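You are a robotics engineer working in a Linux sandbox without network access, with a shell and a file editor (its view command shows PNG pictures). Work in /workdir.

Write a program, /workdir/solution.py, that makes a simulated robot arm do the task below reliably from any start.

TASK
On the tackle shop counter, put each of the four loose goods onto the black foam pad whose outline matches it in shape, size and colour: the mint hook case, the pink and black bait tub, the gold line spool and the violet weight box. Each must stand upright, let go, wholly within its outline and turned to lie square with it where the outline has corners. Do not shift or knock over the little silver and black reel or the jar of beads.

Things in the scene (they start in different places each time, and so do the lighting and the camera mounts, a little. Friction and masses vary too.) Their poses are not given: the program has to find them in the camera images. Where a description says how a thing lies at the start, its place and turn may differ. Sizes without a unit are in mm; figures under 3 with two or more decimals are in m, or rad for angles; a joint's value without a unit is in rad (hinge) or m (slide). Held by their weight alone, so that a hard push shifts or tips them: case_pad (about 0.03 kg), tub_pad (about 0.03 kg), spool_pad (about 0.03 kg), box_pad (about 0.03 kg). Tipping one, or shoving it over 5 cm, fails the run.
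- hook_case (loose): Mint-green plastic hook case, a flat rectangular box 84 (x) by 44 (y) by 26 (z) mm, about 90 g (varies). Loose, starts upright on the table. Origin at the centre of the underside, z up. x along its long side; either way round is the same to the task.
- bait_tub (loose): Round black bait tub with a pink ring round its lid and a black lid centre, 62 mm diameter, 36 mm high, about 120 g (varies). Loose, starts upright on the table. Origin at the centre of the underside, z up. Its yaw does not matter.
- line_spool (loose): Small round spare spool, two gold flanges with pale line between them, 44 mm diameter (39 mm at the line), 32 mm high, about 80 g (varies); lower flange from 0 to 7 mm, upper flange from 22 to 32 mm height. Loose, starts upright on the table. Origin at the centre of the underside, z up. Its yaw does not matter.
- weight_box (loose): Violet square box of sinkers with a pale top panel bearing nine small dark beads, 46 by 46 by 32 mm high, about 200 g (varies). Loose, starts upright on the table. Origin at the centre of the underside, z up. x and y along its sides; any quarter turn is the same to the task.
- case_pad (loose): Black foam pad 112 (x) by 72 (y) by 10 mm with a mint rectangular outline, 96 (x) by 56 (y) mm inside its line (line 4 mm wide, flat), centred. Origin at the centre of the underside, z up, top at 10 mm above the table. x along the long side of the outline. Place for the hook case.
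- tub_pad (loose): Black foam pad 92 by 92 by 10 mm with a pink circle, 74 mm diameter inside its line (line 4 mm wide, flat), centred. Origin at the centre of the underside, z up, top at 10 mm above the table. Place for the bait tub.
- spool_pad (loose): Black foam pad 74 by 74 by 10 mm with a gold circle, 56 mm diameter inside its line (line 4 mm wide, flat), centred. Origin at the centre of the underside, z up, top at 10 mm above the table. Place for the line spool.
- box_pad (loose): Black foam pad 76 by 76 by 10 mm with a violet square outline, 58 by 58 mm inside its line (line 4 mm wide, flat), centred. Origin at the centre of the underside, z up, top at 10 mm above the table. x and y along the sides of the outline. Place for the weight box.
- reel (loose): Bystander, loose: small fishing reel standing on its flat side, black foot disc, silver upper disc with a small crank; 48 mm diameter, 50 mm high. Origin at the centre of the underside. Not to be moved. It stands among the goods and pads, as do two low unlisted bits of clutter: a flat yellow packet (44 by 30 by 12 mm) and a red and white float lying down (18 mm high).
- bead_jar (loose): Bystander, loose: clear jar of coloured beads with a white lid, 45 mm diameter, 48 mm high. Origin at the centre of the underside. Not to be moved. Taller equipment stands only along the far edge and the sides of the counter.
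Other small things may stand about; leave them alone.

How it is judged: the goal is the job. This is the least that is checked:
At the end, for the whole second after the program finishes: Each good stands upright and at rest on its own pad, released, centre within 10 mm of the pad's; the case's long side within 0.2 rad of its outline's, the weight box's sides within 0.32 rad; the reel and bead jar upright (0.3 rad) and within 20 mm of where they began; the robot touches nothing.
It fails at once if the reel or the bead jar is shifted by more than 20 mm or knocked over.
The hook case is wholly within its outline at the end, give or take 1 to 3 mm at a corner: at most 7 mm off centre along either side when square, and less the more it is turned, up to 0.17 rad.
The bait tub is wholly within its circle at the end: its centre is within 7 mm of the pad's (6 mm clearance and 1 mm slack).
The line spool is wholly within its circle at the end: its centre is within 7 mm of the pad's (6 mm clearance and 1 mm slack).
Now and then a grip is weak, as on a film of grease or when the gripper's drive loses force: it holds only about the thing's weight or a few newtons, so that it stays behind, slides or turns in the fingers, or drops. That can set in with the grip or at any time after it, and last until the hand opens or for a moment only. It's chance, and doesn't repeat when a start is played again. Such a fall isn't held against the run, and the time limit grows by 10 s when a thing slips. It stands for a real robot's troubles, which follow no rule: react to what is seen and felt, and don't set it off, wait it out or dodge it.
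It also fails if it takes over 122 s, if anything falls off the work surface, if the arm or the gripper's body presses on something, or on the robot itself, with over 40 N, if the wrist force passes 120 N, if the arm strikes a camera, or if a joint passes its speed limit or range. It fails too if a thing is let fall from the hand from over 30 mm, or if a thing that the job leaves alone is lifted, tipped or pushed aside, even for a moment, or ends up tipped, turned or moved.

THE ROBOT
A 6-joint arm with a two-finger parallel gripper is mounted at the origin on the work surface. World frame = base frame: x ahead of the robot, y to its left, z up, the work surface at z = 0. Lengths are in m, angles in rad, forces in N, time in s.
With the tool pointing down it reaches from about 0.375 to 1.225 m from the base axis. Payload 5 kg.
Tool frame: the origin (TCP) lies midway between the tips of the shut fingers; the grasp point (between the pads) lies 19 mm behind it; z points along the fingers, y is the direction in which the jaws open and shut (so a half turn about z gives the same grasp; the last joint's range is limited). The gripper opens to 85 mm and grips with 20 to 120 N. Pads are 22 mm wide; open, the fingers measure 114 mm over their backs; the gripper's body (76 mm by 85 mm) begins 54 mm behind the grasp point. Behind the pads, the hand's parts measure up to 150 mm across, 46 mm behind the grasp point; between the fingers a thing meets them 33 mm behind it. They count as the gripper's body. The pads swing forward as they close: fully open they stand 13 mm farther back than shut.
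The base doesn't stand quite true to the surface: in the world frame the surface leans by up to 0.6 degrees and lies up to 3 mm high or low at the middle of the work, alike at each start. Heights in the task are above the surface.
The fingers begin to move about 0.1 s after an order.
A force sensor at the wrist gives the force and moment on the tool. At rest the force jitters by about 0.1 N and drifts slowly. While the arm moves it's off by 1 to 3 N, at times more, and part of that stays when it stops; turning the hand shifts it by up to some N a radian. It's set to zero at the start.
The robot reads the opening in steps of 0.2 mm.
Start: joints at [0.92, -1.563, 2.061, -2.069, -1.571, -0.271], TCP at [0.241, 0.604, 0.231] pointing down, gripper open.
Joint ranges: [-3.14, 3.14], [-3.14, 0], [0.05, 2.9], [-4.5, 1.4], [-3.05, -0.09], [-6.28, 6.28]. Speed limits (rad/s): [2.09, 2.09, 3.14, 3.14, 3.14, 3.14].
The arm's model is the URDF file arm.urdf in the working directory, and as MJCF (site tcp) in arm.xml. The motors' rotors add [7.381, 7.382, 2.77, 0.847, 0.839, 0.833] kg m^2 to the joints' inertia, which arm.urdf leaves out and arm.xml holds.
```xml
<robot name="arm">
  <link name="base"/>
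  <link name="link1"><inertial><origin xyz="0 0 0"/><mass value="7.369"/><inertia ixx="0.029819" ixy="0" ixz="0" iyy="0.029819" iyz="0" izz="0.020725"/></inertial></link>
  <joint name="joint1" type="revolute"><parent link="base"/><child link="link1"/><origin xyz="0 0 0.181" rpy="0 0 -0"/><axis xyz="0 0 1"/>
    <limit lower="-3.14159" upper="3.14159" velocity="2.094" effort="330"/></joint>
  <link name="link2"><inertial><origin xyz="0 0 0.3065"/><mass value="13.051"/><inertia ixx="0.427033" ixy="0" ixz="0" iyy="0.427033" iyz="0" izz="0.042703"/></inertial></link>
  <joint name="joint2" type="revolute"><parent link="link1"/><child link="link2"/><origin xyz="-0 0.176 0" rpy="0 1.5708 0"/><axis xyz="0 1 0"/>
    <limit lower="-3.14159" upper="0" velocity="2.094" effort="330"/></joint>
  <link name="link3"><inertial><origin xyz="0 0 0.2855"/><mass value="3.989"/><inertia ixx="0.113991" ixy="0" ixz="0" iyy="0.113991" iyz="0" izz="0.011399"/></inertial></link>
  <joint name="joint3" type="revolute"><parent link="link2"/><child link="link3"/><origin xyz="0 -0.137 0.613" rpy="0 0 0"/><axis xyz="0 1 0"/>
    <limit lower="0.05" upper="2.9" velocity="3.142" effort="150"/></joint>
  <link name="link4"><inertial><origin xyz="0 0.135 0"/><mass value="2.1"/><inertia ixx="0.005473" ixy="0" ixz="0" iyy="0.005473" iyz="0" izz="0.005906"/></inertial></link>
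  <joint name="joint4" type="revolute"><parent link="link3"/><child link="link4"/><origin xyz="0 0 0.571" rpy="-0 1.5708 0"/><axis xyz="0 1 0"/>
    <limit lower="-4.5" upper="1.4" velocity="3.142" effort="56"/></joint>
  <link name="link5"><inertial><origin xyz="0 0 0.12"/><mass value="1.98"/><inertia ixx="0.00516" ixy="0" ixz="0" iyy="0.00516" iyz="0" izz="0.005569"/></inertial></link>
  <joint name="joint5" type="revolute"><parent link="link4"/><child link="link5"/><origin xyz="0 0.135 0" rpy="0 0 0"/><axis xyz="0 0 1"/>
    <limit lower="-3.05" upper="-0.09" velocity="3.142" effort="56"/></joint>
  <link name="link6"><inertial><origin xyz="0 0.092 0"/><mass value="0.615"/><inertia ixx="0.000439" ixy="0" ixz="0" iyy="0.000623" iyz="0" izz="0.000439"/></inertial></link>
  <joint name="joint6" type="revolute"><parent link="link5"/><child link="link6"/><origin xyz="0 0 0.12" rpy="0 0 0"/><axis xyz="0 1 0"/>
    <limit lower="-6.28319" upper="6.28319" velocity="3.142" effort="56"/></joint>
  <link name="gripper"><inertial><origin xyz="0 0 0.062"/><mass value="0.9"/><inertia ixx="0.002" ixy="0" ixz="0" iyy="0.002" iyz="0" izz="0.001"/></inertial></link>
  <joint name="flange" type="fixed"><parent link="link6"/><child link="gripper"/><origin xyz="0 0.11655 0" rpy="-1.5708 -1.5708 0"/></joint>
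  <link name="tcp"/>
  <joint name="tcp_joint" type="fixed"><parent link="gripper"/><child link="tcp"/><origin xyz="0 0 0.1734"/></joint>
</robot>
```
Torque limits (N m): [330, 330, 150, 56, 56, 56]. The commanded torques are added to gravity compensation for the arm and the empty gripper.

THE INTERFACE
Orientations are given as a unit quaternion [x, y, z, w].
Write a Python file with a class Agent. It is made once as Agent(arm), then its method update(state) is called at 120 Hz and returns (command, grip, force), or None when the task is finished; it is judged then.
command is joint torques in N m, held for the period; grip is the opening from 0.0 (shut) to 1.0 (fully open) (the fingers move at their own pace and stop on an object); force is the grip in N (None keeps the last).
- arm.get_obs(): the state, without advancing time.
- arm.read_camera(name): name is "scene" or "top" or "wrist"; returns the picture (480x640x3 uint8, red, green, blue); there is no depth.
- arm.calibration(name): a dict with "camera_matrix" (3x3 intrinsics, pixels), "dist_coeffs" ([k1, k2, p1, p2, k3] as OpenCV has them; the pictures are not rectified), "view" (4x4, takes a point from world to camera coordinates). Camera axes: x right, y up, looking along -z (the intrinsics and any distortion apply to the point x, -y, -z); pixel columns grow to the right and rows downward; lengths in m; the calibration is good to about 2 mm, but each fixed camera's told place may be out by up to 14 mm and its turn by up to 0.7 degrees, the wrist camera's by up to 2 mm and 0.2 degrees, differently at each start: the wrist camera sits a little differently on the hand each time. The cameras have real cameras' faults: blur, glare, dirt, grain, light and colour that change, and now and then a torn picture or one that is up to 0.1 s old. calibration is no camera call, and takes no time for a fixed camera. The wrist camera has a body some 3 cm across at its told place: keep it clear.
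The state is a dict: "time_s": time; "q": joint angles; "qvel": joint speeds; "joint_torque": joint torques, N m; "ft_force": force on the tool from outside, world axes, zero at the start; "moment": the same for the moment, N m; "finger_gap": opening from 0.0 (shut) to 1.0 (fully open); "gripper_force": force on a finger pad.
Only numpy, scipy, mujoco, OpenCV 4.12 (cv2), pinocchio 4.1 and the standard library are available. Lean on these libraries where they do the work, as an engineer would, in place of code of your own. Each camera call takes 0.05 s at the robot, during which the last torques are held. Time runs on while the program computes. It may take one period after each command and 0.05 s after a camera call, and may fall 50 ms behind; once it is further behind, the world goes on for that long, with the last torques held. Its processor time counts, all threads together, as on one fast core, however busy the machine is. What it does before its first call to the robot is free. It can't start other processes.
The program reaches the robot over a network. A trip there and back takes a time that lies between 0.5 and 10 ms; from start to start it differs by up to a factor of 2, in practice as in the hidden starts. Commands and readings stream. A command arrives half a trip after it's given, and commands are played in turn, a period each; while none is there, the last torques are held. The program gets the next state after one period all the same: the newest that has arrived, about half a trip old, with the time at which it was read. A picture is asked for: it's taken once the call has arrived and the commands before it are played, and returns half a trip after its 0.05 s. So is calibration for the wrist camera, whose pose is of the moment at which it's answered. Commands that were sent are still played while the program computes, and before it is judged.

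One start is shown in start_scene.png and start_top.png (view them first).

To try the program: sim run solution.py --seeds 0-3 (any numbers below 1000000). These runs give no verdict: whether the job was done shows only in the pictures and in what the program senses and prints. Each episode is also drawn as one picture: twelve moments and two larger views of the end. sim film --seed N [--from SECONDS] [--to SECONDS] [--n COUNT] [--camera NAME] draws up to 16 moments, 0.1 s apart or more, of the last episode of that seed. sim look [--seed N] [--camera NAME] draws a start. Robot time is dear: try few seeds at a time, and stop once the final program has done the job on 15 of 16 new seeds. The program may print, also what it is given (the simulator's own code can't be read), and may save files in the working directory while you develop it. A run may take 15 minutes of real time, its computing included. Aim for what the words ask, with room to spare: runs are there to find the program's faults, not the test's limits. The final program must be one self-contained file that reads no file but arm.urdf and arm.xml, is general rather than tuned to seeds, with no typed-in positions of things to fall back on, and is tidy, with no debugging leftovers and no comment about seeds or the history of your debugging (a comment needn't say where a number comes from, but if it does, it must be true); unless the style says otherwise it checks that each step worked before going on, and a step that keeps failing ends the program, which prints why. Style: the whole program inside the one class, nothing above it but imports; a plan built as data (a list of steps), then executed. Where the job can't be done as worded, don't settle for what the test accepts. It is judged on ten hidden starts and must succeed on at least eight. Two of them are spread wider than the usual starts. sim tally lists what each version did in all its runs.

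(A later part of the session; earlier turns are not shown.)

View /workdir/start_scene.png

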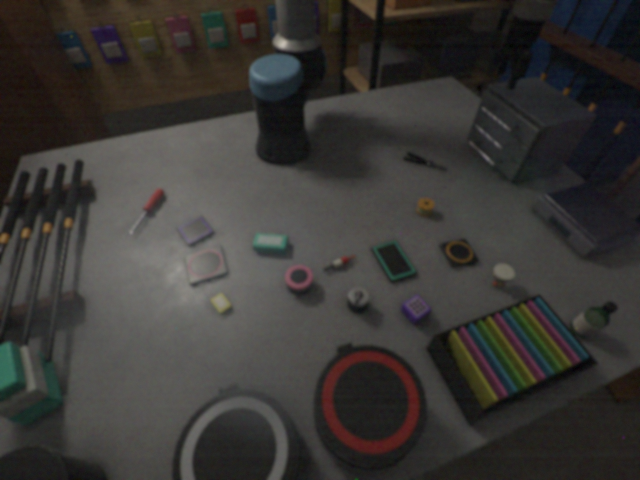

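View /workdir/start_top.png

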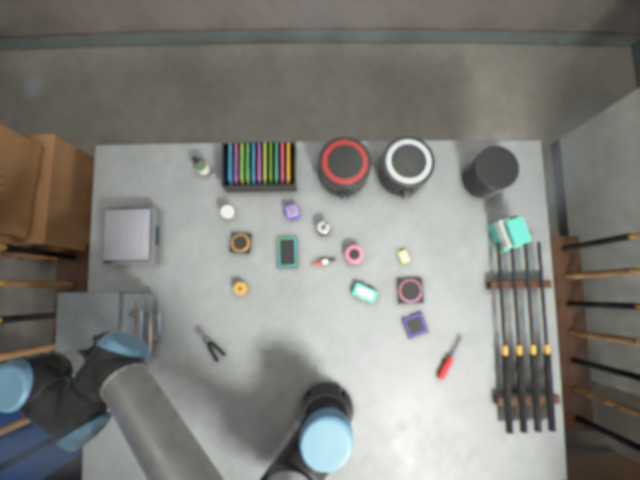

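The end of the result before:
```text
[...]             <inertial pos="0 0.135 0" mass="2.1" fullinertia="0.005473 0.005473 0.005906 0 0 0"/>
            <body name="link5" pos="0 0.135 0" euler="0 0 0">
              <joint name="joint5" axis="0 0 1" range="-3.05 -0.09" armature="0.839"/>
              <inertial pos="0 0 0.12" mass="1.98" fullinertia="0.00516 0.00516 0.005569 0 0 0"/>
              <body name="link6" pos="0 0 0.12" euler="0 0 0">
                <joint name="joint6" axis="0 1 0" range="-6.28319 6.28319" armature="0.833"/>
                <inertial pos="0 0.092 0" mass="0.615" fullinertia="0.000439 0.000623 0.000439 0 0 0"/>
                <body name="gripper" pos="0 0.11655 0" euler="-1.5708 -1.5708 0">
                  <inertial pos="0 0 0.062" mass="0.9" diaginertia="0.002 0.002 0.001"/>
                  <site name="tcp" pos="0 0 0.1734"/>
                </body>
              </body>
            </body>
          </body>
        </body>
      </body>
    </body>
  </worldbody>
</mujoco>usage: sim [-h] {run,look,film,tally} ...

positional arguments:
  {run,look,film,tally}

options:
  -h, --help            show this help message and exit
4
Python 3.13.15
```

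```bash
cd /workdir; sim run --help; sim look --help; sim film --help; sim tally; ls pics; sim look --seed 1 --camera wrist; sim look --seed 1 --camera top
```

```text
usage: sim run [-h] [--seeds SEEDS] [--film] program

positional arguments:
  program

options:
  -h, --help     show this help message and exit
  --seeds SEEDS
  --film
usage: sim look [-h] [--seed SEED] [--camera CAMERA]

options:
  -h, --help       show this help message and exit
  --seed SEED
  --camera CAMERA
usage: sim film [-h] [--seed SEED] [--from START] [--to STOP] [--n N]
                [--camera CAMERA]

options:
  -h, --help       show this help message and exit
  --seed SEED
  --from START
  --to STOP
  --n N
  --camera CAMERA
no runs yet
picture: /workdir/pics/look_1.png
picture: /workdir/pics/look_2.png
```

View /workdir/pics/look_1.png

View /workdir/pics/look_2.png

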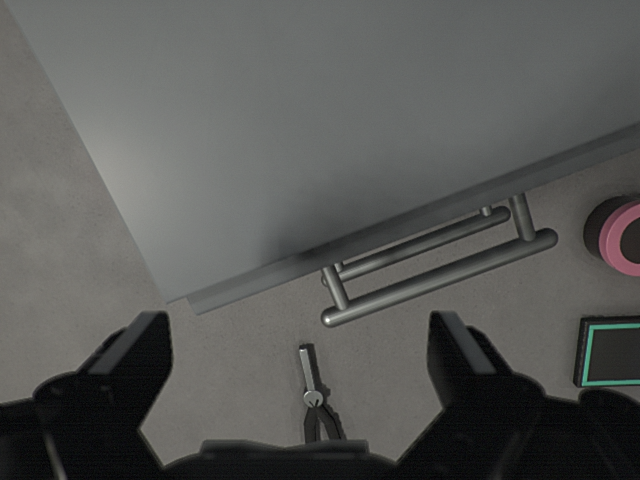

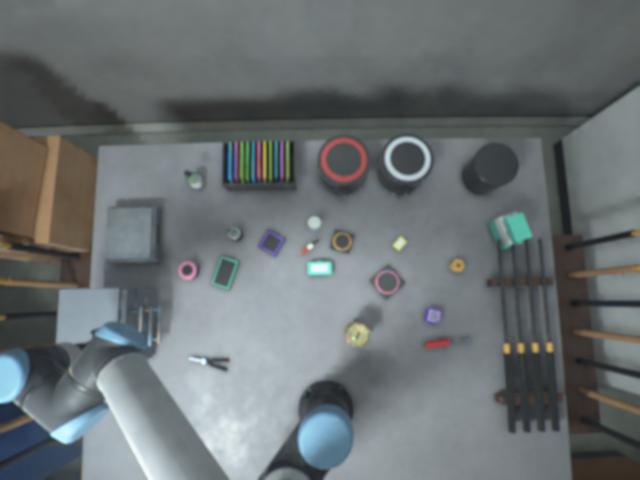

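```bash
cd /workdir; for s in 2 3 4 5 6 7 8 9 10 11 12 13; do sim look --seed $s --camera top; done; mkdir -p dev; python -c "
import cv2,numpy as np
ims=[cv2.imread(f'pics/look_{i}.png')[120:420,60:580] for i in range(3,15)]
cv2.imwrite('dev/m.png',np.vstack([np.hstack(ims[i*3:i*3+3]) for i in range(4)]))"
```

View /workdir/dev/m.png

```text
picture: /workdir/pics/look_3.png
picture: /workdir/pics/look_4.png
picture: /workdir/pics/look_5.png
picture: /workdir/pics/look_6.png
picture: /workdir/pics/look_7.png
picture: /workdir/pics/look_8.png
picture: /workdir/pics/look_9.png
picture: /workdir/pics/look_10.png
picture: /workdir/pics/look_11.png
picture: /workdir/pics/look_12.png
picture: /workdir/pics/look_13.png
picture: /workdir/pics/look_14.png
```

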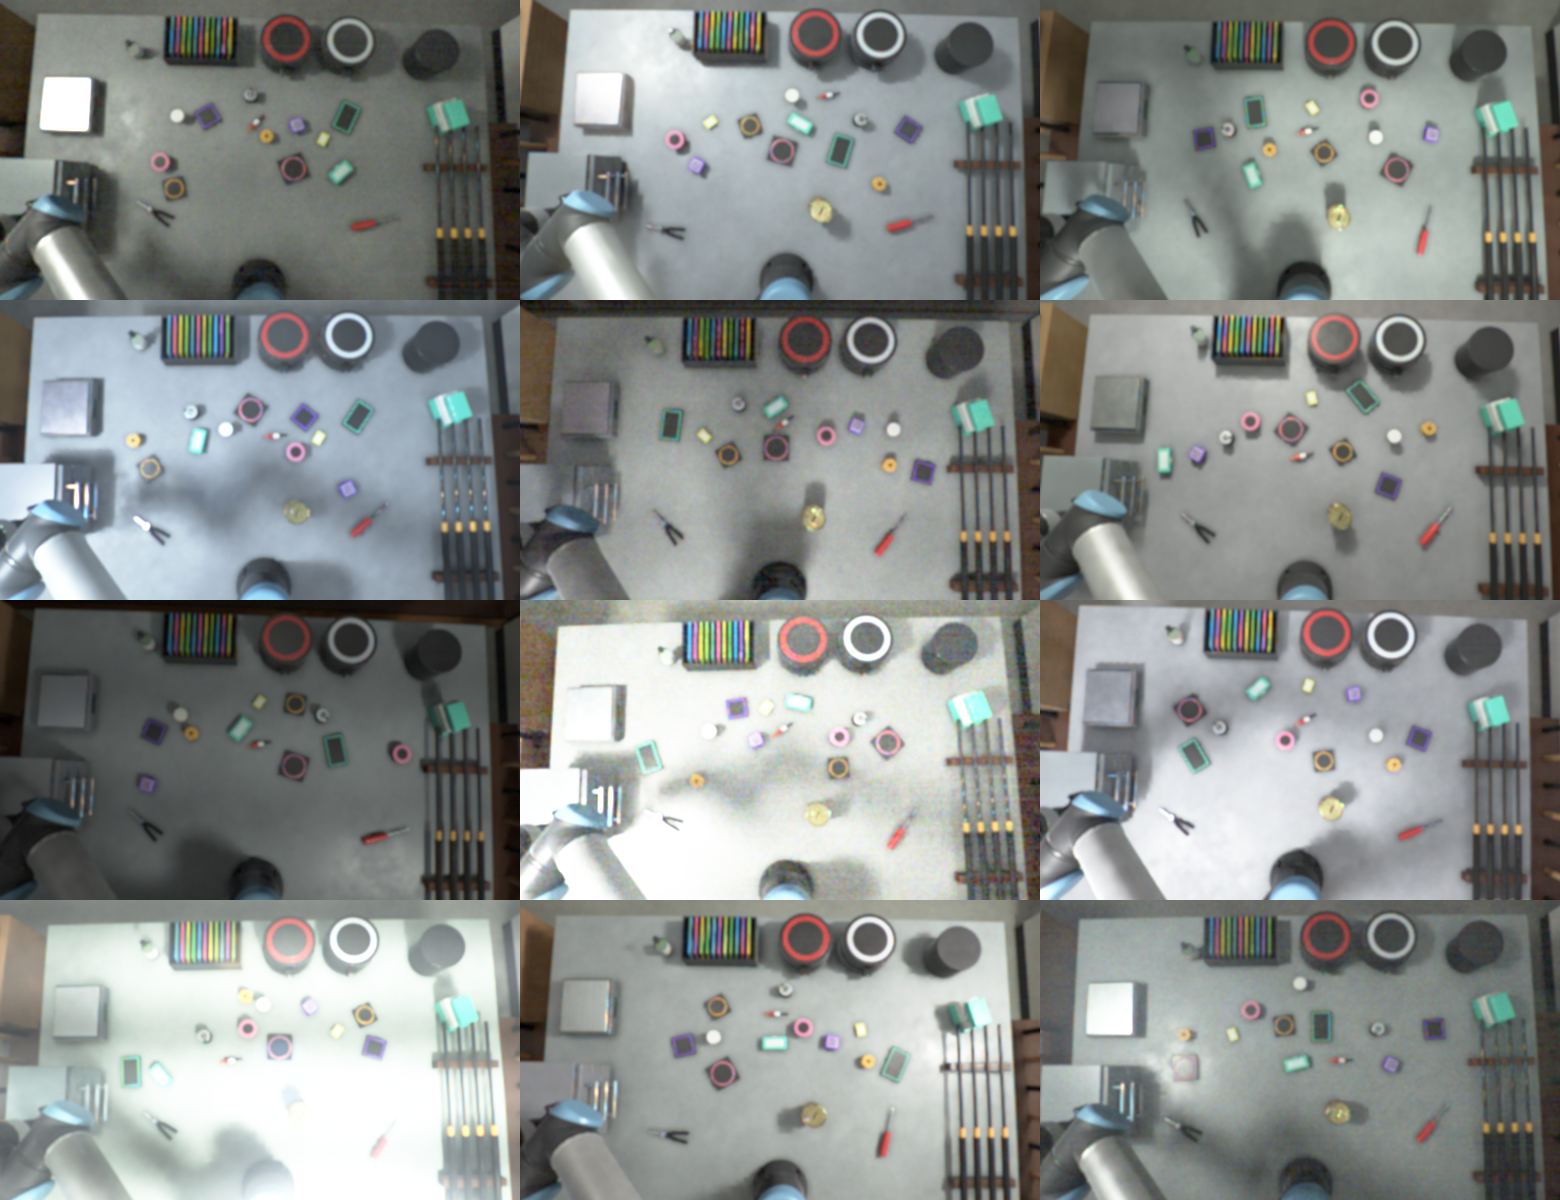

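```bash
cd /workdir; cat > dev/probe.py <<'E'
import numpy as np, mujoco
class Agent:
    def __init__(s,arm):
        s.arm=arm
        np.set_printoptions(precision=4,suppress=True)
        m=mujoco.MjModel.from_xml_path('arm.xml');d=mujoco.MjData(m)
        o=arm.get_obs();print(o)
        d.qpos[:]=o['q'];mujoco.mj_forward(m,d)
        T=np.eye(4);T[:3,:3]=d.site_xmat[0].reshape(3,3);T[:3,3]=d.site_xpos[0];print(T)
        for n in('scene','top','wrist'):
            c=arm.calibration(n);print(n,c);V=np.linalg.inv(c['view']);print(V)
        print(np.linalg.inv(T)@V)
    def update(s,st): return None
E
sim run dev/probe.py --seeds 0; sim tally
```

```text
seed 0: ran (1.3 s)
  peaks (forces smoothed over 0.04 s; joint_speed as a share of its limit): {'wrist_N': 0.02, 'joint_speed': 0.0}
  printed:
    {'time_s': 0.0, 'q': array([ 0.92  , -1.5629,  2.0621, -2.0685, -1.5708, -0.2711]), 'qvel': array([ 0.0013, -0.0007, -0.0026, -0.0011, -0.0021, -0.0001]), 'joint_torque': array([  0.1854, -41.7876, -41.5469,  -4.133 ,   0.0149,   0.0043]), 'ft_force': array([0., 0., 0.]), 'moment': array([-0.    , -0.0006,  0.0004]), 'gripper_force': 0.0, 'finger_gap': 1.0011709601873537}
    [[ 0.3707  0.9288 -0.0009  0.2407]
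     [ 0.9288 -0.3707 -0.0012  0.6032]
     [-0.0014 -0.0004 -1.      0.2305]
     [ 0.      0.      0.      1.    ]]
    scene {'camera_matrix': array([[334.    ,   0.    , 330.6429],
           [  0.    , 334.    , 248.0714],
           [  0.    ,   0.    ,   1.    ]]), 'dist_coeffs': array([-0.0295,  0.    ,  0.    ,  0.    ,  0.    ]), 'view': array([[ 0.3518,  0.9361, -0.    , -0.1698],
           [-0.7618,  0.2864,  0.581 ,  0.3542],
           [ 0.5439, -0.2044,  0.8139, -1.1173],
           [ 0.    ,  0.    ,  0.    ,  1.    ]])}
    [[ 0.3518 -0.7618  0.5439  0.9373]
     [ 0.9361  0.2864 -0.2044 -0.1708]
     [-0.      0.581   0.8139  0.7035]
     [ 0.      0.      0.      1.    ]]
    top {'camera_matrix': array([[332.2857,   0.    , 325.7857],
           [  0.    , 332.2857, 260.6429],
           [  0.    ,   0.    ,   1.    ]]), 'dist_coeffs': array([-0.0284,  0.    ,  0.    ,  0.    ,  0.    ]), 'view': array([[-0.013 , -0.9999,  0.0105, -0.0109],
           [ 0.9946, -0.0119,  0.1029, -0.5126],
           [-0.1027,  0.0117,  0.9946, -1.1277],
           [ 0.    ,  0.    ,  0.    ,  1.    ]])}
    [[-0.013   0.9946 -0.1027  0.3939]
     [-0.9999 -0.0119  0.0117 -0.0037]
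     [ 0.0105  0.1029  0.9946  1.1745]
     [ 0.      0.      0.      1.    ]]
    wrist {'camera_matrix': array([[436.2667,   0.    , 319.5   ],
           [  0.    , 438.1467, 239.5   ],
           [  0.    ,   0.    ,   1.    ]]), 'dist_coeffs': array([-0.0518,  0.055 ,  0.    ,  0.    ,  0.    ]), 'view': array([[ 0.9291, -0.3697,  0.0001, -0.0088],
           [ 0.3555,  0.8933, -0.2751, -0.5888],
           [ 0.1016,  0.2556,  0.9614, -0.5567],
           [ 0.    ,  0.    ,  0.    ,  1.    ]])}
    [[ 0.9291  0.3555  0.1016  0.274 ]
     [-0.3697  0.8933  0.2556  0.6651]
     [ 0.0001 -0.2751  0.9614  0.3732]
     [ 0.      0.      0.      1.    ]]
    [[ 0.0011  0.9618  0.2737  0.0696]
     [ 1.     -0.0009 -0.0008  0.008 ]
     [-0.0005  0.2737 -0.9618 -0.1428]
     [ 0.      0.      0.      1.    ]]
1 run
version 1, dev/probe.py: 1 runs, on seeds 0; peak wrist force 0 N, highest fall 0 mm, largest shift of a thing to be left alone 0 mm
The program as it stands hasn't run.
```

```bash
cd /workdir; mkdir -p dev/data; cat > dev/survey.py <<'E'
import numpy as np, mujoco, pickle, os, time
from scipy.spatial.transform import Rotation as Rot
class Agent:
    def __init__(s,arm):
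        s.arm=arm
        np.set_printoptions(precision=4,suppress=True,linewidth=200)
        s.m=mujoco.MjModel.from_xml_path('arm.xml');s.d=mujoco.MjData(s.m)
        s.st=arm.get_obs();s.q=s.st['q'].copy();s.v=np.zeros(6);s.a=np.zeros(6);s.I=np.zeros(6)
        p,R=s.fk(s.q);s.pose=np.array([*p,np.arctan2(R[1,0],R[0,0])])
        s.g=s.run();s.grip=1.;s.log=[];s.shots=[]
    def fk(s,q):
        s.d.qpos[:]=q;mujoco.mj_kinematics(s.m,s.d);mujoco.mj_comPos(s.m,s.d)
        return s.d.site_xpos[0].copy(),s.d.site_xmat[0].reshape(3,3).copy()
    def ik(s,pose,q):
        c,n=np.cos(pose[3]),np.sin(pose[3]);Rd=np.array([[c,n,0],[n,-c,0],[0,0,-1]]);J=np.zeros((6,6))
        for _ in range(4):
            p,R=s.fk(q);mujoco.mj_jacSite(s.m,s.d,J[:3],J[3:],0)
            q=q+np.linalg.solve(J,np.r_[pose[:3]-p,.5*np.cross(R.T,Rd.T).sum(0)])
        return q
    def move(s,goal,T):
        from scipy.interpolate import CubicSpline
        pol=lambda p:np.array([np.hypot(p[0],p[1]),np.arctan2(p[1],p[0]),p[2],p[3]])
        a,b=pol(s.pose),pol(goal);u=np.linspace(0,1,14);qs=[];q=s.q
        for k in u:
            r,t,z,y=a+(b-a)*k;q=s.ik(np.array([r*np.cos(t),r*np.sin(t),z,y]),q);qs.append(q)
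        sp=CubicSpline(u,qs);t0=s.st['time_s']
        while True:
            x=min(1,(s.st['time_s']-t0)/T);k=x**3*(10-15*x+6*x*x);kd=30*x*x*(1-x)**2/T;kdd=60*x*(1-x)*(1-2*x)/T/T
            s.q=sp(k);s.v=sp(k,1)*kd;s.a=sp(k,2)*kd*kd+sp(k,1)*kdd
            yield
            if x>=1:break
        s.pose=np.array(goal)
    def wait(s,T):
        t0=s.st['time_s']
        while s.st['time_s']-t0<T: yield
    def shot(s):
        yield from s.wait(.35)
        q0=s.st['q'];im=s.arm.read_camera('wrist');c=s.arm.calibration('wrist');yield
        s.shots.append(dict(im=im,cal=c,q=s.st['q'],q0=q0,pose=s.pose))
        print(round(s.st['time_s'],2),(s.fk(s.st['q'])[0]-s.pose[:3])*1e3,(s.st['q']-q0)*1e3,s.st['ft_force'])
    def run(s):
        top=dict(im=s.arm.read_camera('top'),cal=s.arm.calibration('top'));yield
        yield from s.move(s.pose+[0,0,.13,0],.7)
        for t in np.radians([40,20,0,-20,-40]):
            yield from s.move([.58*np.cos(t),.58*np.sin(t),.36,t],1.);yield from s.shot()
        for t in np.radians([-36,-18,0,18,36]):
            yield from s.move([.58*np.cos(t),.58*np.sin(t),.16,t],1.);yield from s.shot()
        pickle.dump(dict(top=top,shots=s.shots,log=np.array(s.log)),open(f'dev/data/s_{time.time():.2f}.pkl','wb'))
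    def update(s,st):
        s.st=st
        try: next(s.g)
        except StopIteration: return None
        e=s.q-st['q'];s.I+=e/120
        s.d.qpos[:]=st['q'];s.d.qvel[:]=s.v;s.d.qacc[:]=s.a+500*e+42*(s.v-st['qvel'])+2000*s.I
        s.m.opt.gravity[:]=0;s.m.opt.disableflags|=mujoco.mjtDisableBit.mjDSBL_CONSTRAINT;mujoco.mj_inverse(s.m,s.d)
        tau=s.d.qfrc_inverse.copy()
        s.log.append(np.r_[st['time_s'],e,s.v,tau,st['ft_force'],st['qvel'],s.a])
        return tau,s.grip,None
E
sim run dev/survey.py --seeds 8; ls dev/data
```

```text
seed 8: ran (16.34 s, 0.07 s of it while the program computed)
  peaks (forces smoothed over 0.04 s; joint_speed as a share of its limit): {'wrist_N': 3.56, 'joint_speed': 0.47}
  printed:
    2.2 [-0.1179  0.0658 -0.0007] [ 0.1084 -0.0966  0.0054  0.1285  0.3827 -0.0158] [-0.1645  0.8296  0.105 ]
    3.62 [-0.0693 -0.0091  0.0193] [ 0.1364 -0.1388  0.0926  0.008  -0.1291  0.1513] [-0.3004  0.9943  0.0015]
    5.05 [-0.2525 -0.1361 -0.1716] [-0.3204 -0.3044  0.4748  0.1341  0.1119 -0.1349] [-0.693   1.5015  0.2185]
    6.47 [-0.0307  0.0267  0.0495] [ 0.0516 -0.0384 -0.0631  0.1929  0.0421  0.0076] [-0.0373  1.2629  0.0067]
    7.9 [-0.0101 -0.0658  0.0446] [-0.1394 -0.0389 -0.0423 -0.0351  0.2861  0.1195] [0.1503 1.9068 0.1418]
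    9.32 [0.0303 0.0475 0.0074] [ 0.0605 -0.0806 -0.0426  0.0445 -0.0154  0.1598] [ 0.2118  2.0289 -0.0127]
    10.76 [ 0.0147  0.1663 -0.0182] [0.1206 0.0113 0.0024 0.0992 0.06   0.0138] [-0.0941  1.4623  0.0067]
    12.18 [ 0.067   0.1742 -0.0654] [ 0.1739  0.1931 -0.0809  0.0464  0.2338  0.0064] [-0.391   1.288   0.0218]
    13.62 [-0.02    0.0391 -0.0798] [-0.0494  0.0827  0.0804 -0.1275  0.0675  0.114 ] [0.0538 0.8956 0.2313]
    15.04 [-0.0738 -0.1133 -0.0659] [-0.1793 -0.0808  0.1719  0.0329 -0.1291  0.1797] [-0.2653  0.6751  0.0416]
seed 8 drawn, picture: /workdir/pics/film_2_8.png
1 run
s_1799222908.16.pkl
```

```bash
cd /workdir; cat > dev/show.py <<'E'
import pickle,sys,cv2,numpy as np
np.set_printoptions(precision=4,suppress=True,linewidth=200)
D=pickle.load(open(sys.argv[1],'rb'))
ims=[s['im'] for s in D['shots']]+[D['top']['im']]*2
cv2.imwrite('dev/m.png',np.vstack([np.hstack(ims[i*3:i*3+3]) for i in range(4)])[...,::-1])
L=D['log'];print(abs(L[:,1:7]).max(0),L[:,13:19].std(0))
E
python dev/show.py dev/data/s_*.pkl
```

View /workdir/dev/m.png

```text
[0.0005 0.0026 0.0023 0.0034 0.0004 0.0002] [11.5547  4.393   2.7325  0.4635  0.1516  0.0625]
```

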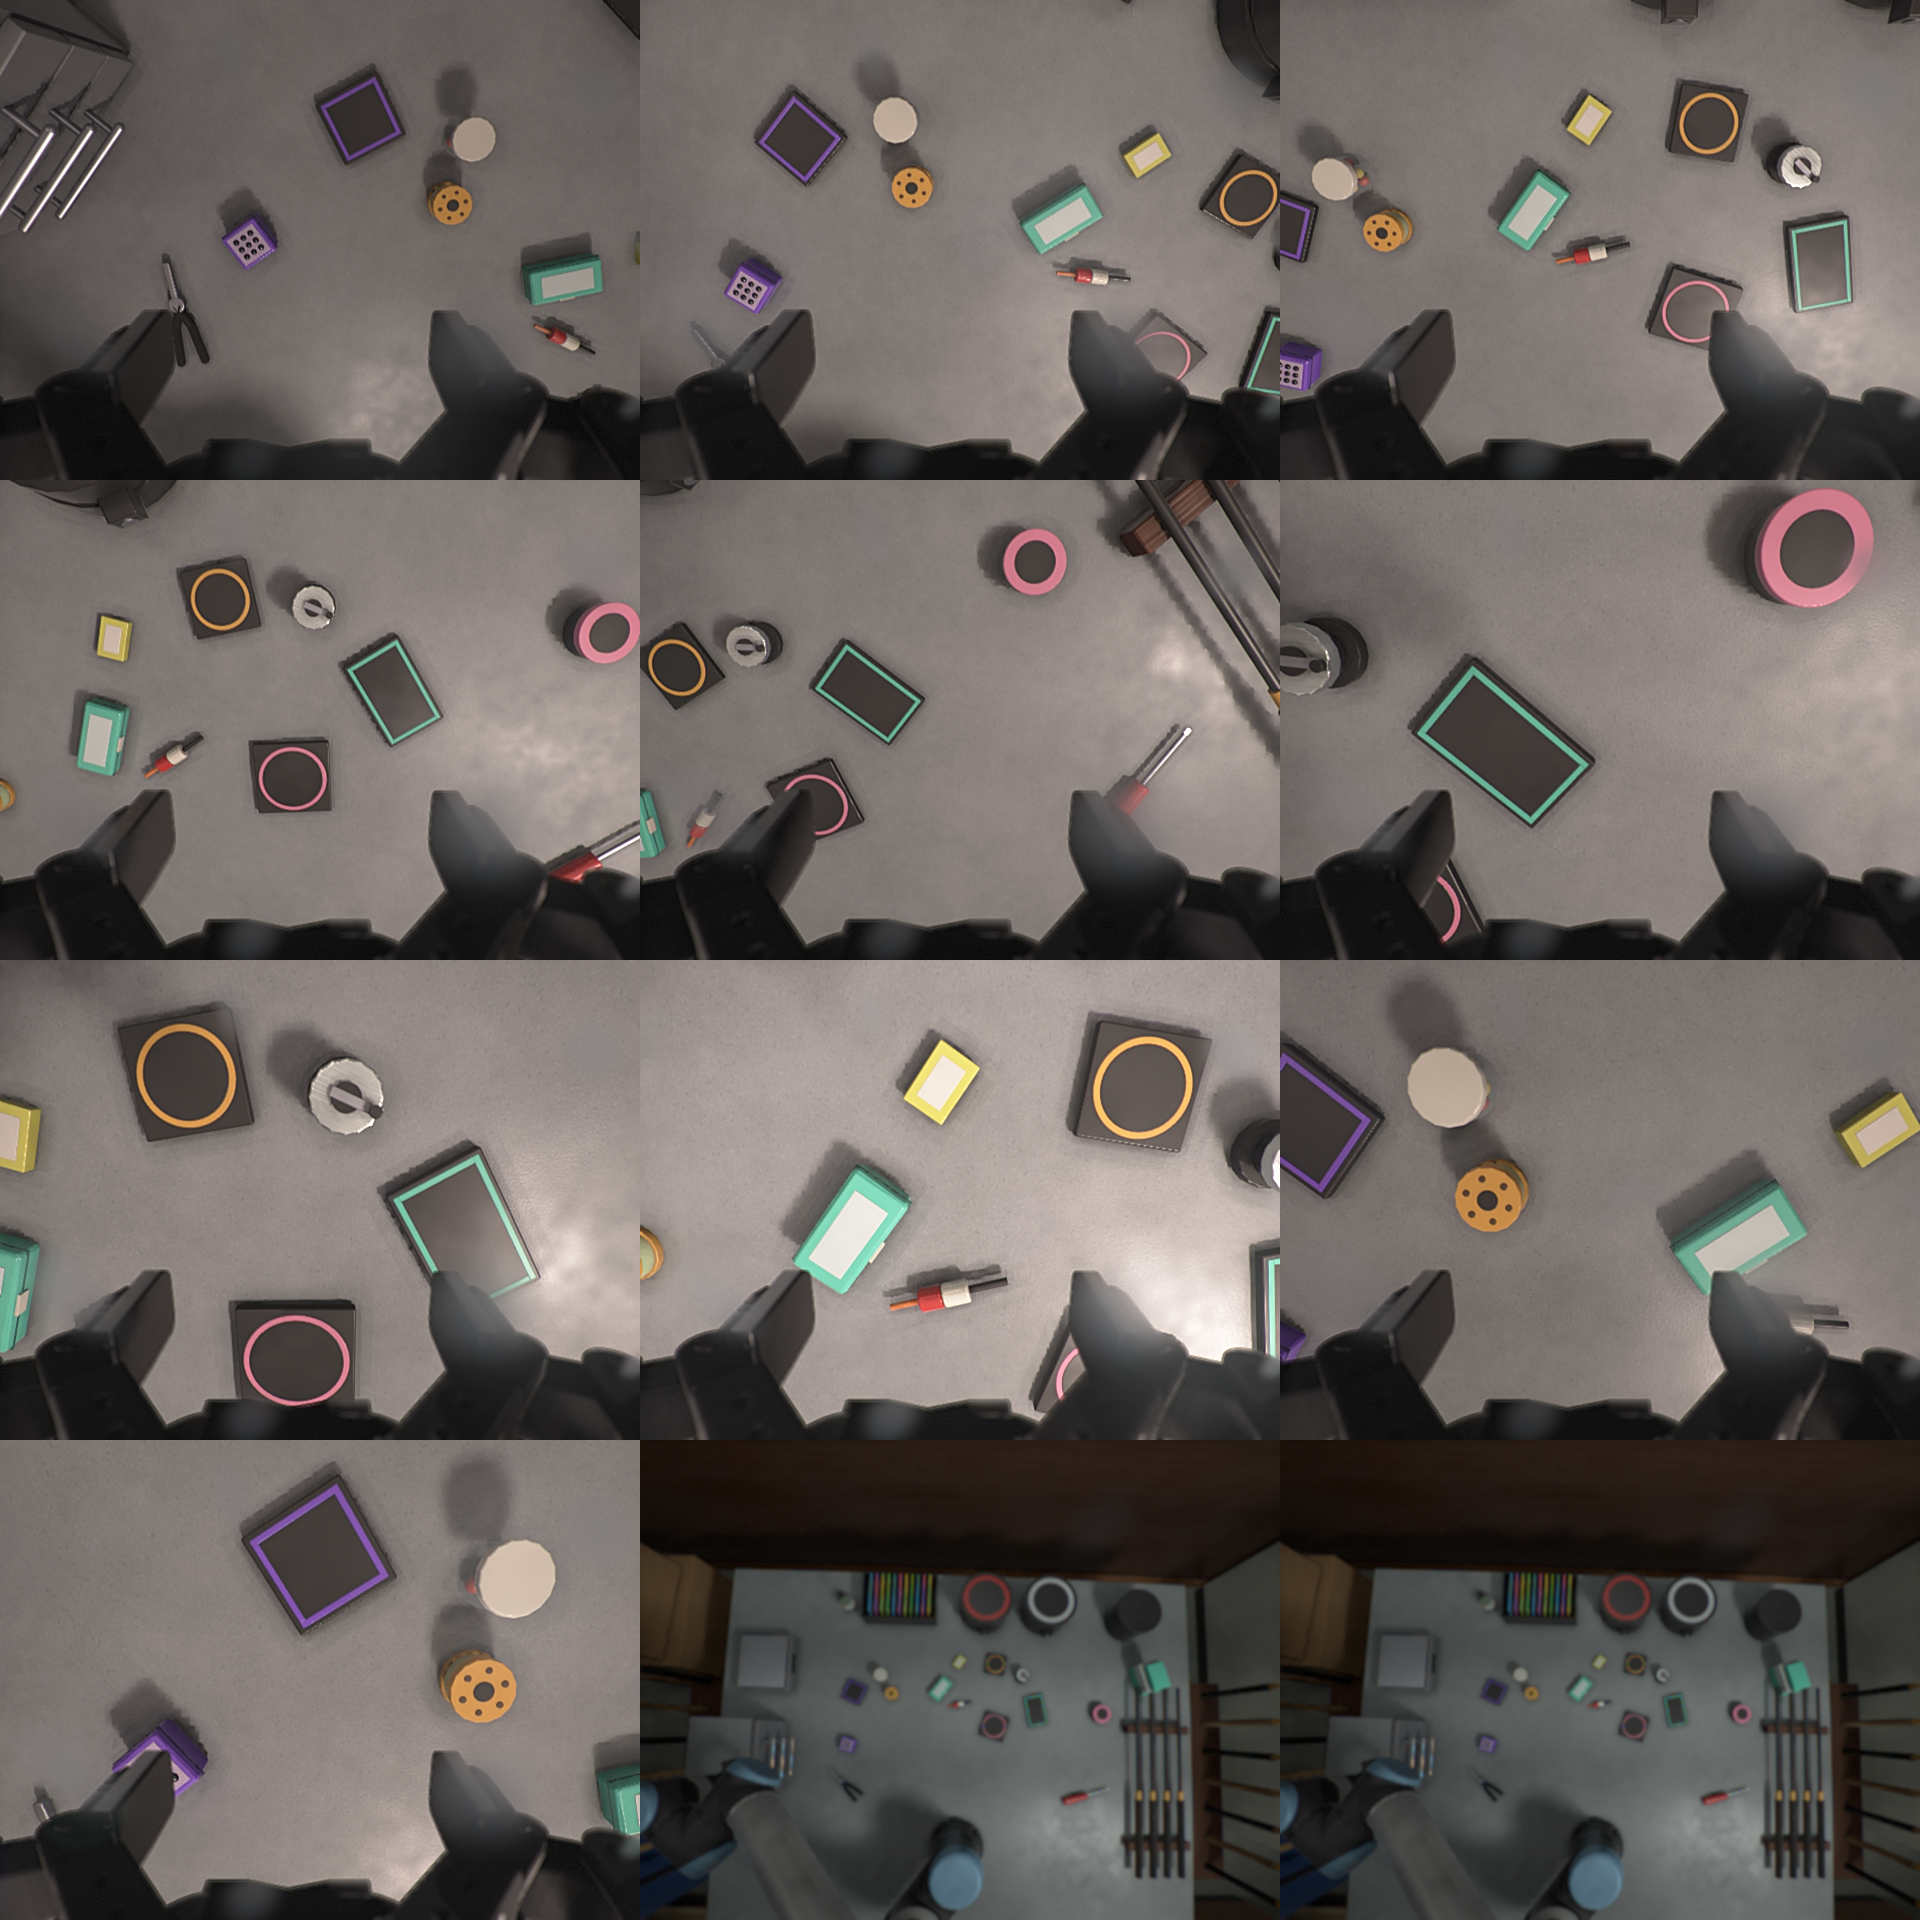

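```bash
cd /workdir; sed -i 's/\[.58\*np.cos(t),.58\*np.sin(t),.36,t\]/[.56*np.cos(t),.56*np.sin(t),.38,t]/; s/^        print(round.*$//' dev/survey.py; for s in 5 6 9 11 13; do sim run dev/survey.py --seeds $s; done; ls dev/data; python -c "
import pickle,glob,cv2,numpy as np
rows=[]
for f in sorted(glob.glob('dev/data/s_*'))[1:]:
    D=pickle.load(open(f,'rb'));rows.append(np.hstack([D['shots'][i]['im'][:400] for i in (0,2,4)]))
cv2.imwrite('dev/m.png',np.vstack(rows)[...,::-1])"
```

View /workdir/dev/m.png

```text
seed 5: ran (16.32 s)
  peaks (forces smoothed over 0.04 s; joint_speed as a share of its limit): {'wrist_N': 2.79, 'joint_speed': 0.48}
seed 5 drawn, picture: /workdir/pics/film_3_5.png
1 run
seed 6: ran (16.34 s)
  peaks (forces smoothed over 0.04 s; joint_speed as a share of its limit): {'wrist_N': 2.76, 'joint_speed': 0.48}
seed 6 drawn, picture: /workdir/pics/film_4_6.png
1 run
seed 9: ran (16.32 s, 0.07 s of it while the program computed)
  peaks (forces smoothed over 0.04 s; joint_speed as a share of its limit): {'wrist_N': 3.8, 'joint_speed': 0.48}
seed 9 drawn, picture: /workdir/pics/film_5_9.png
1 run
seed 11: ran (16.34 s)
  peaks (forces smoothed over 0.04 s; joint_speed as a share of its limit): {'wrist_N': 2.78, 'joint_speed': 0.48}
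seed 11 drawn, picture: /workdir/pics/film_6_11.png
1 run
seed 13: ran (16.32 s, 0.06 s of it while the program computed)
  peaks (forces smoothed over 0.04 s; joint_speed as a share of its limit): {'wrist_N': 2.78, 'joint_speed': 0.48}
seed 13 drawn, picture: /workdir/pics/film_7_13.png
1 run
s_1799222908.16.pkl
s_1799222997.46.pkl
s_1799223074.37.pkl
s_1799223159.84.pkl
s_1799223242.59.pkl
s_1799223324.00.pkl
```

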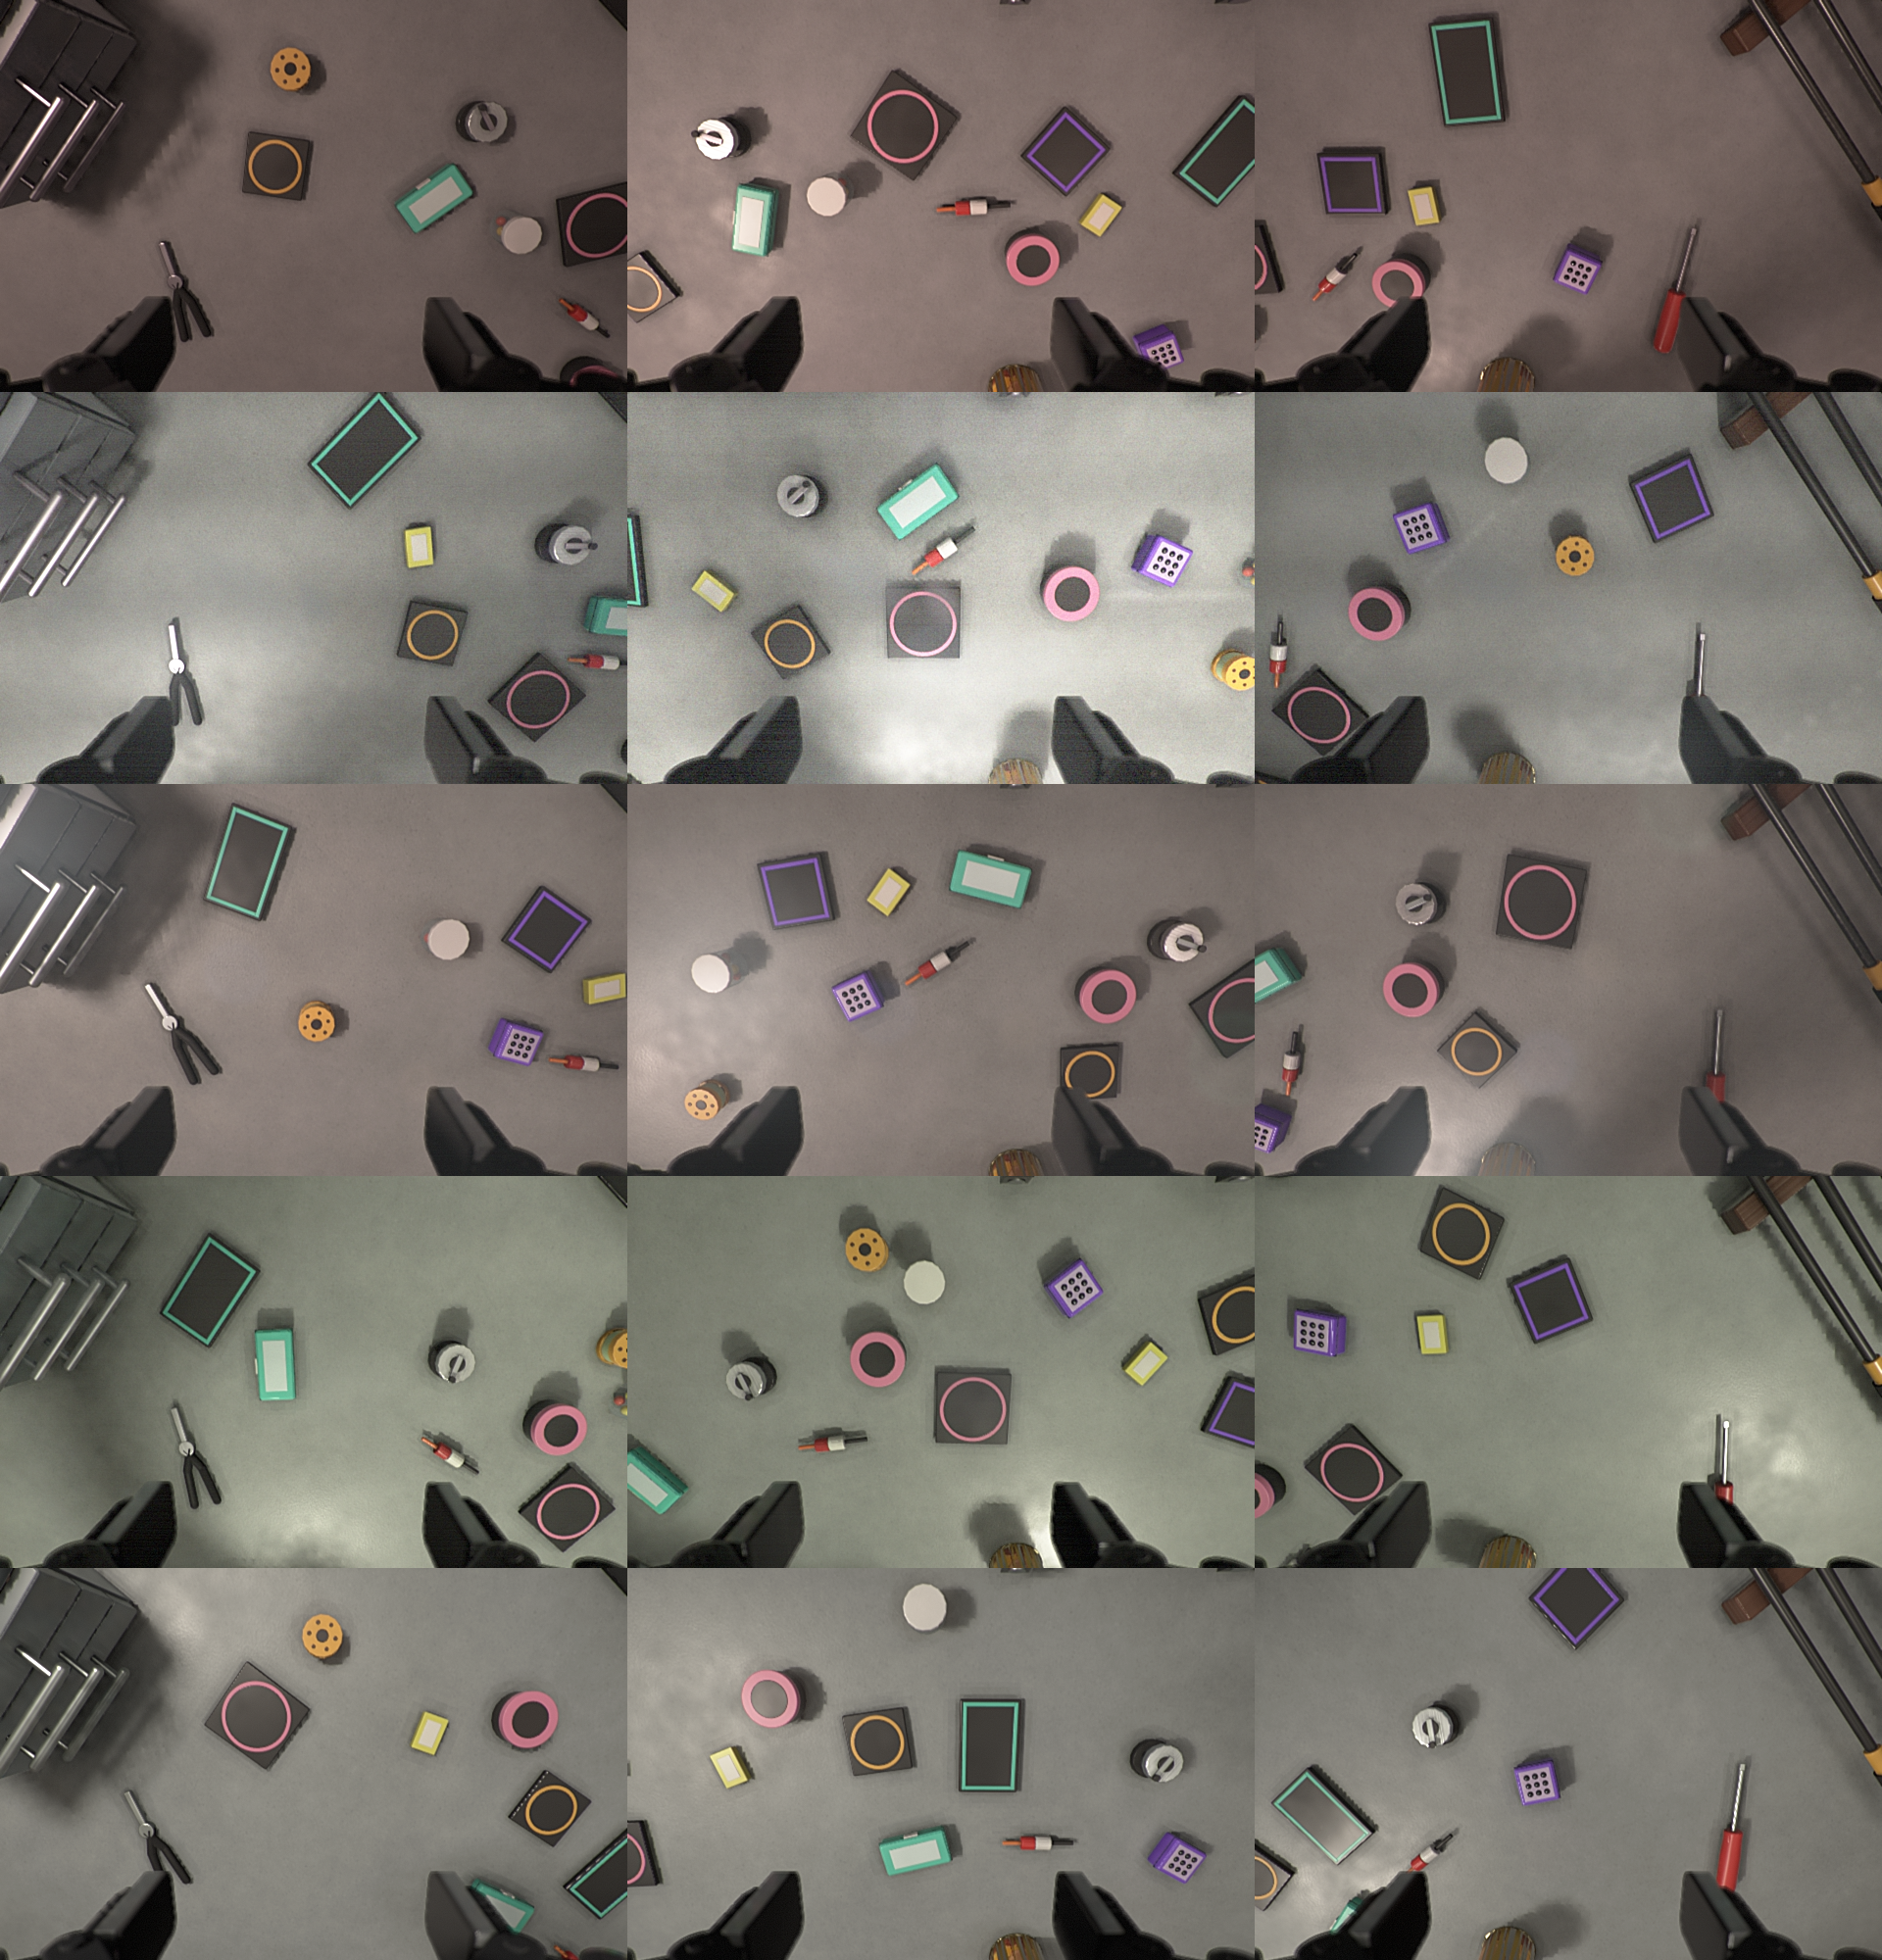

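```bash
cd /workdir; cat > dev/rect.py <<'E'
import pickle,glob,cv2,numpy as np
def proj(c,P):
    V=c['view'];p=(P@V[:3,:3].T+V[:3,3])*[1,-1,-1];x=p[...,:2]/p[...,2:];r=(x*x).sum(-1,keepdims=True);k=c['dist_coeffs'];K=c['camera_matrix']
    return (x*(1+k[0]*r+k[1]*r*r)*[K[0,0],K[1,1]]+K[:2,2]).astype('f4')
def back(c,uv,z):
    x=cv2.undistortPoints(np.array([[uv]],float),c['camera_matrix'],c['dist_coeffs'])[0,0];T=np.linalg.inv(c['view']);d=T[:3,:3]@[x[0],-x[1],-1];return T[:3,3]+d*(z-T[2,3])/d[2]
if __name__=='__main__':
  D=pickle.load(open(sorted(glob.glob('dev/data/s_*'))[0],'rb'));o=[]
  for i,uv,z in [(7,(212,265),.026),(5,(536,68),.036),(8,(211,240),.032),(0,(248,243),.032),(6,(346,136),.045),(9,(320,112),.01)]:
    s=D['shots'][i];p=back(s['cal'],uv,z);g=(np.arange(600)-299.5)*.0002
    P=np.stack(np.broadcast_arrays(p[0]+g[None],p[1]-g[:,None],z),-1);im=cv2.remap(s['im'],proj(s['cal'],P),None,cv2.INTER_CUBIC)
    for k in range(0,600,50): im[k,::4]=255;im[::4,k]=255
    o.append(im)
  cv2.imwrite('dev/m.png',np.vstack([np.hstack(o[:3]),np.hstack(o[3:])])[...,::-1])
  for f in sorted(glob.glob('dev/data/s_*')):
    D=pickle.load(open(f,'rb'));H=[]
    for s in D['shots'][:5]:
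        im=cv2.GaussianBlur(s['im'],(0,0),1).astype('f4')[:300];w=np.median(im.reshape(-1,3),0);im=im/w
        a=im[...,0]-.5*(im[...,1]+im[...,2]);b=.866*(im[...,1]-im[...,2]);m=np.hypot(a,b)>.3
        H.append(np.degrees(np.arctan2(b,a))[m]%360)
    h=np.histogram(np.concatenate(H),72,(0,360))[0];print([(i*5,int(v)) for i,v in enumerate(h) if v>400])
E
python dev/rect.py
```

View /workdir/dev/m.png

```text
[(0, 553), (30, 3142), (35, 4176), (50, 548), (55, 1882), (155, 445), (160, 5578), (165, 2375), (260, 3079), (265, 482), (340, 2545), (345, 1524)]
[(0, 684), (30, 945), (35, 3370), (55, 1422), (60, 1052), (155, 457), (160, 3143), (165, 4110), (170, 546), (255, 2008), (260, 3018), (335, 1753), (340, 4115), (345, 551)]
[(0, 468), (30, 2790), (35, 1637), (55, 1555), (160, 1137), (165, 4869), (170, 1803), (255, 964), (260, 2929), (265, 552), (325, 715), (330, 480), (335, 2577), (340, 2485), (355, 513)]
[(30, 2173), (35, 1605), (55, 2542), (160, 990), (165, 5554), (170, 1206), (250, 1025), (255, 4163), (260, 1123), (335, 3677), (340, 2514), (355, 653)]
[(30, 3811), (35, 3671), (55, 1911), (160, 412), (165, 3501), (170, 665), (255, 767), (260, 5069), (335, 4908), (340, 2236)]
[(0, 897), (30, 3279), (35, 2199), (55, 1735), (160, 1733), (165, 2946), (260, 3615), (335, 524), (340, 5010), (345, 734)]
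```

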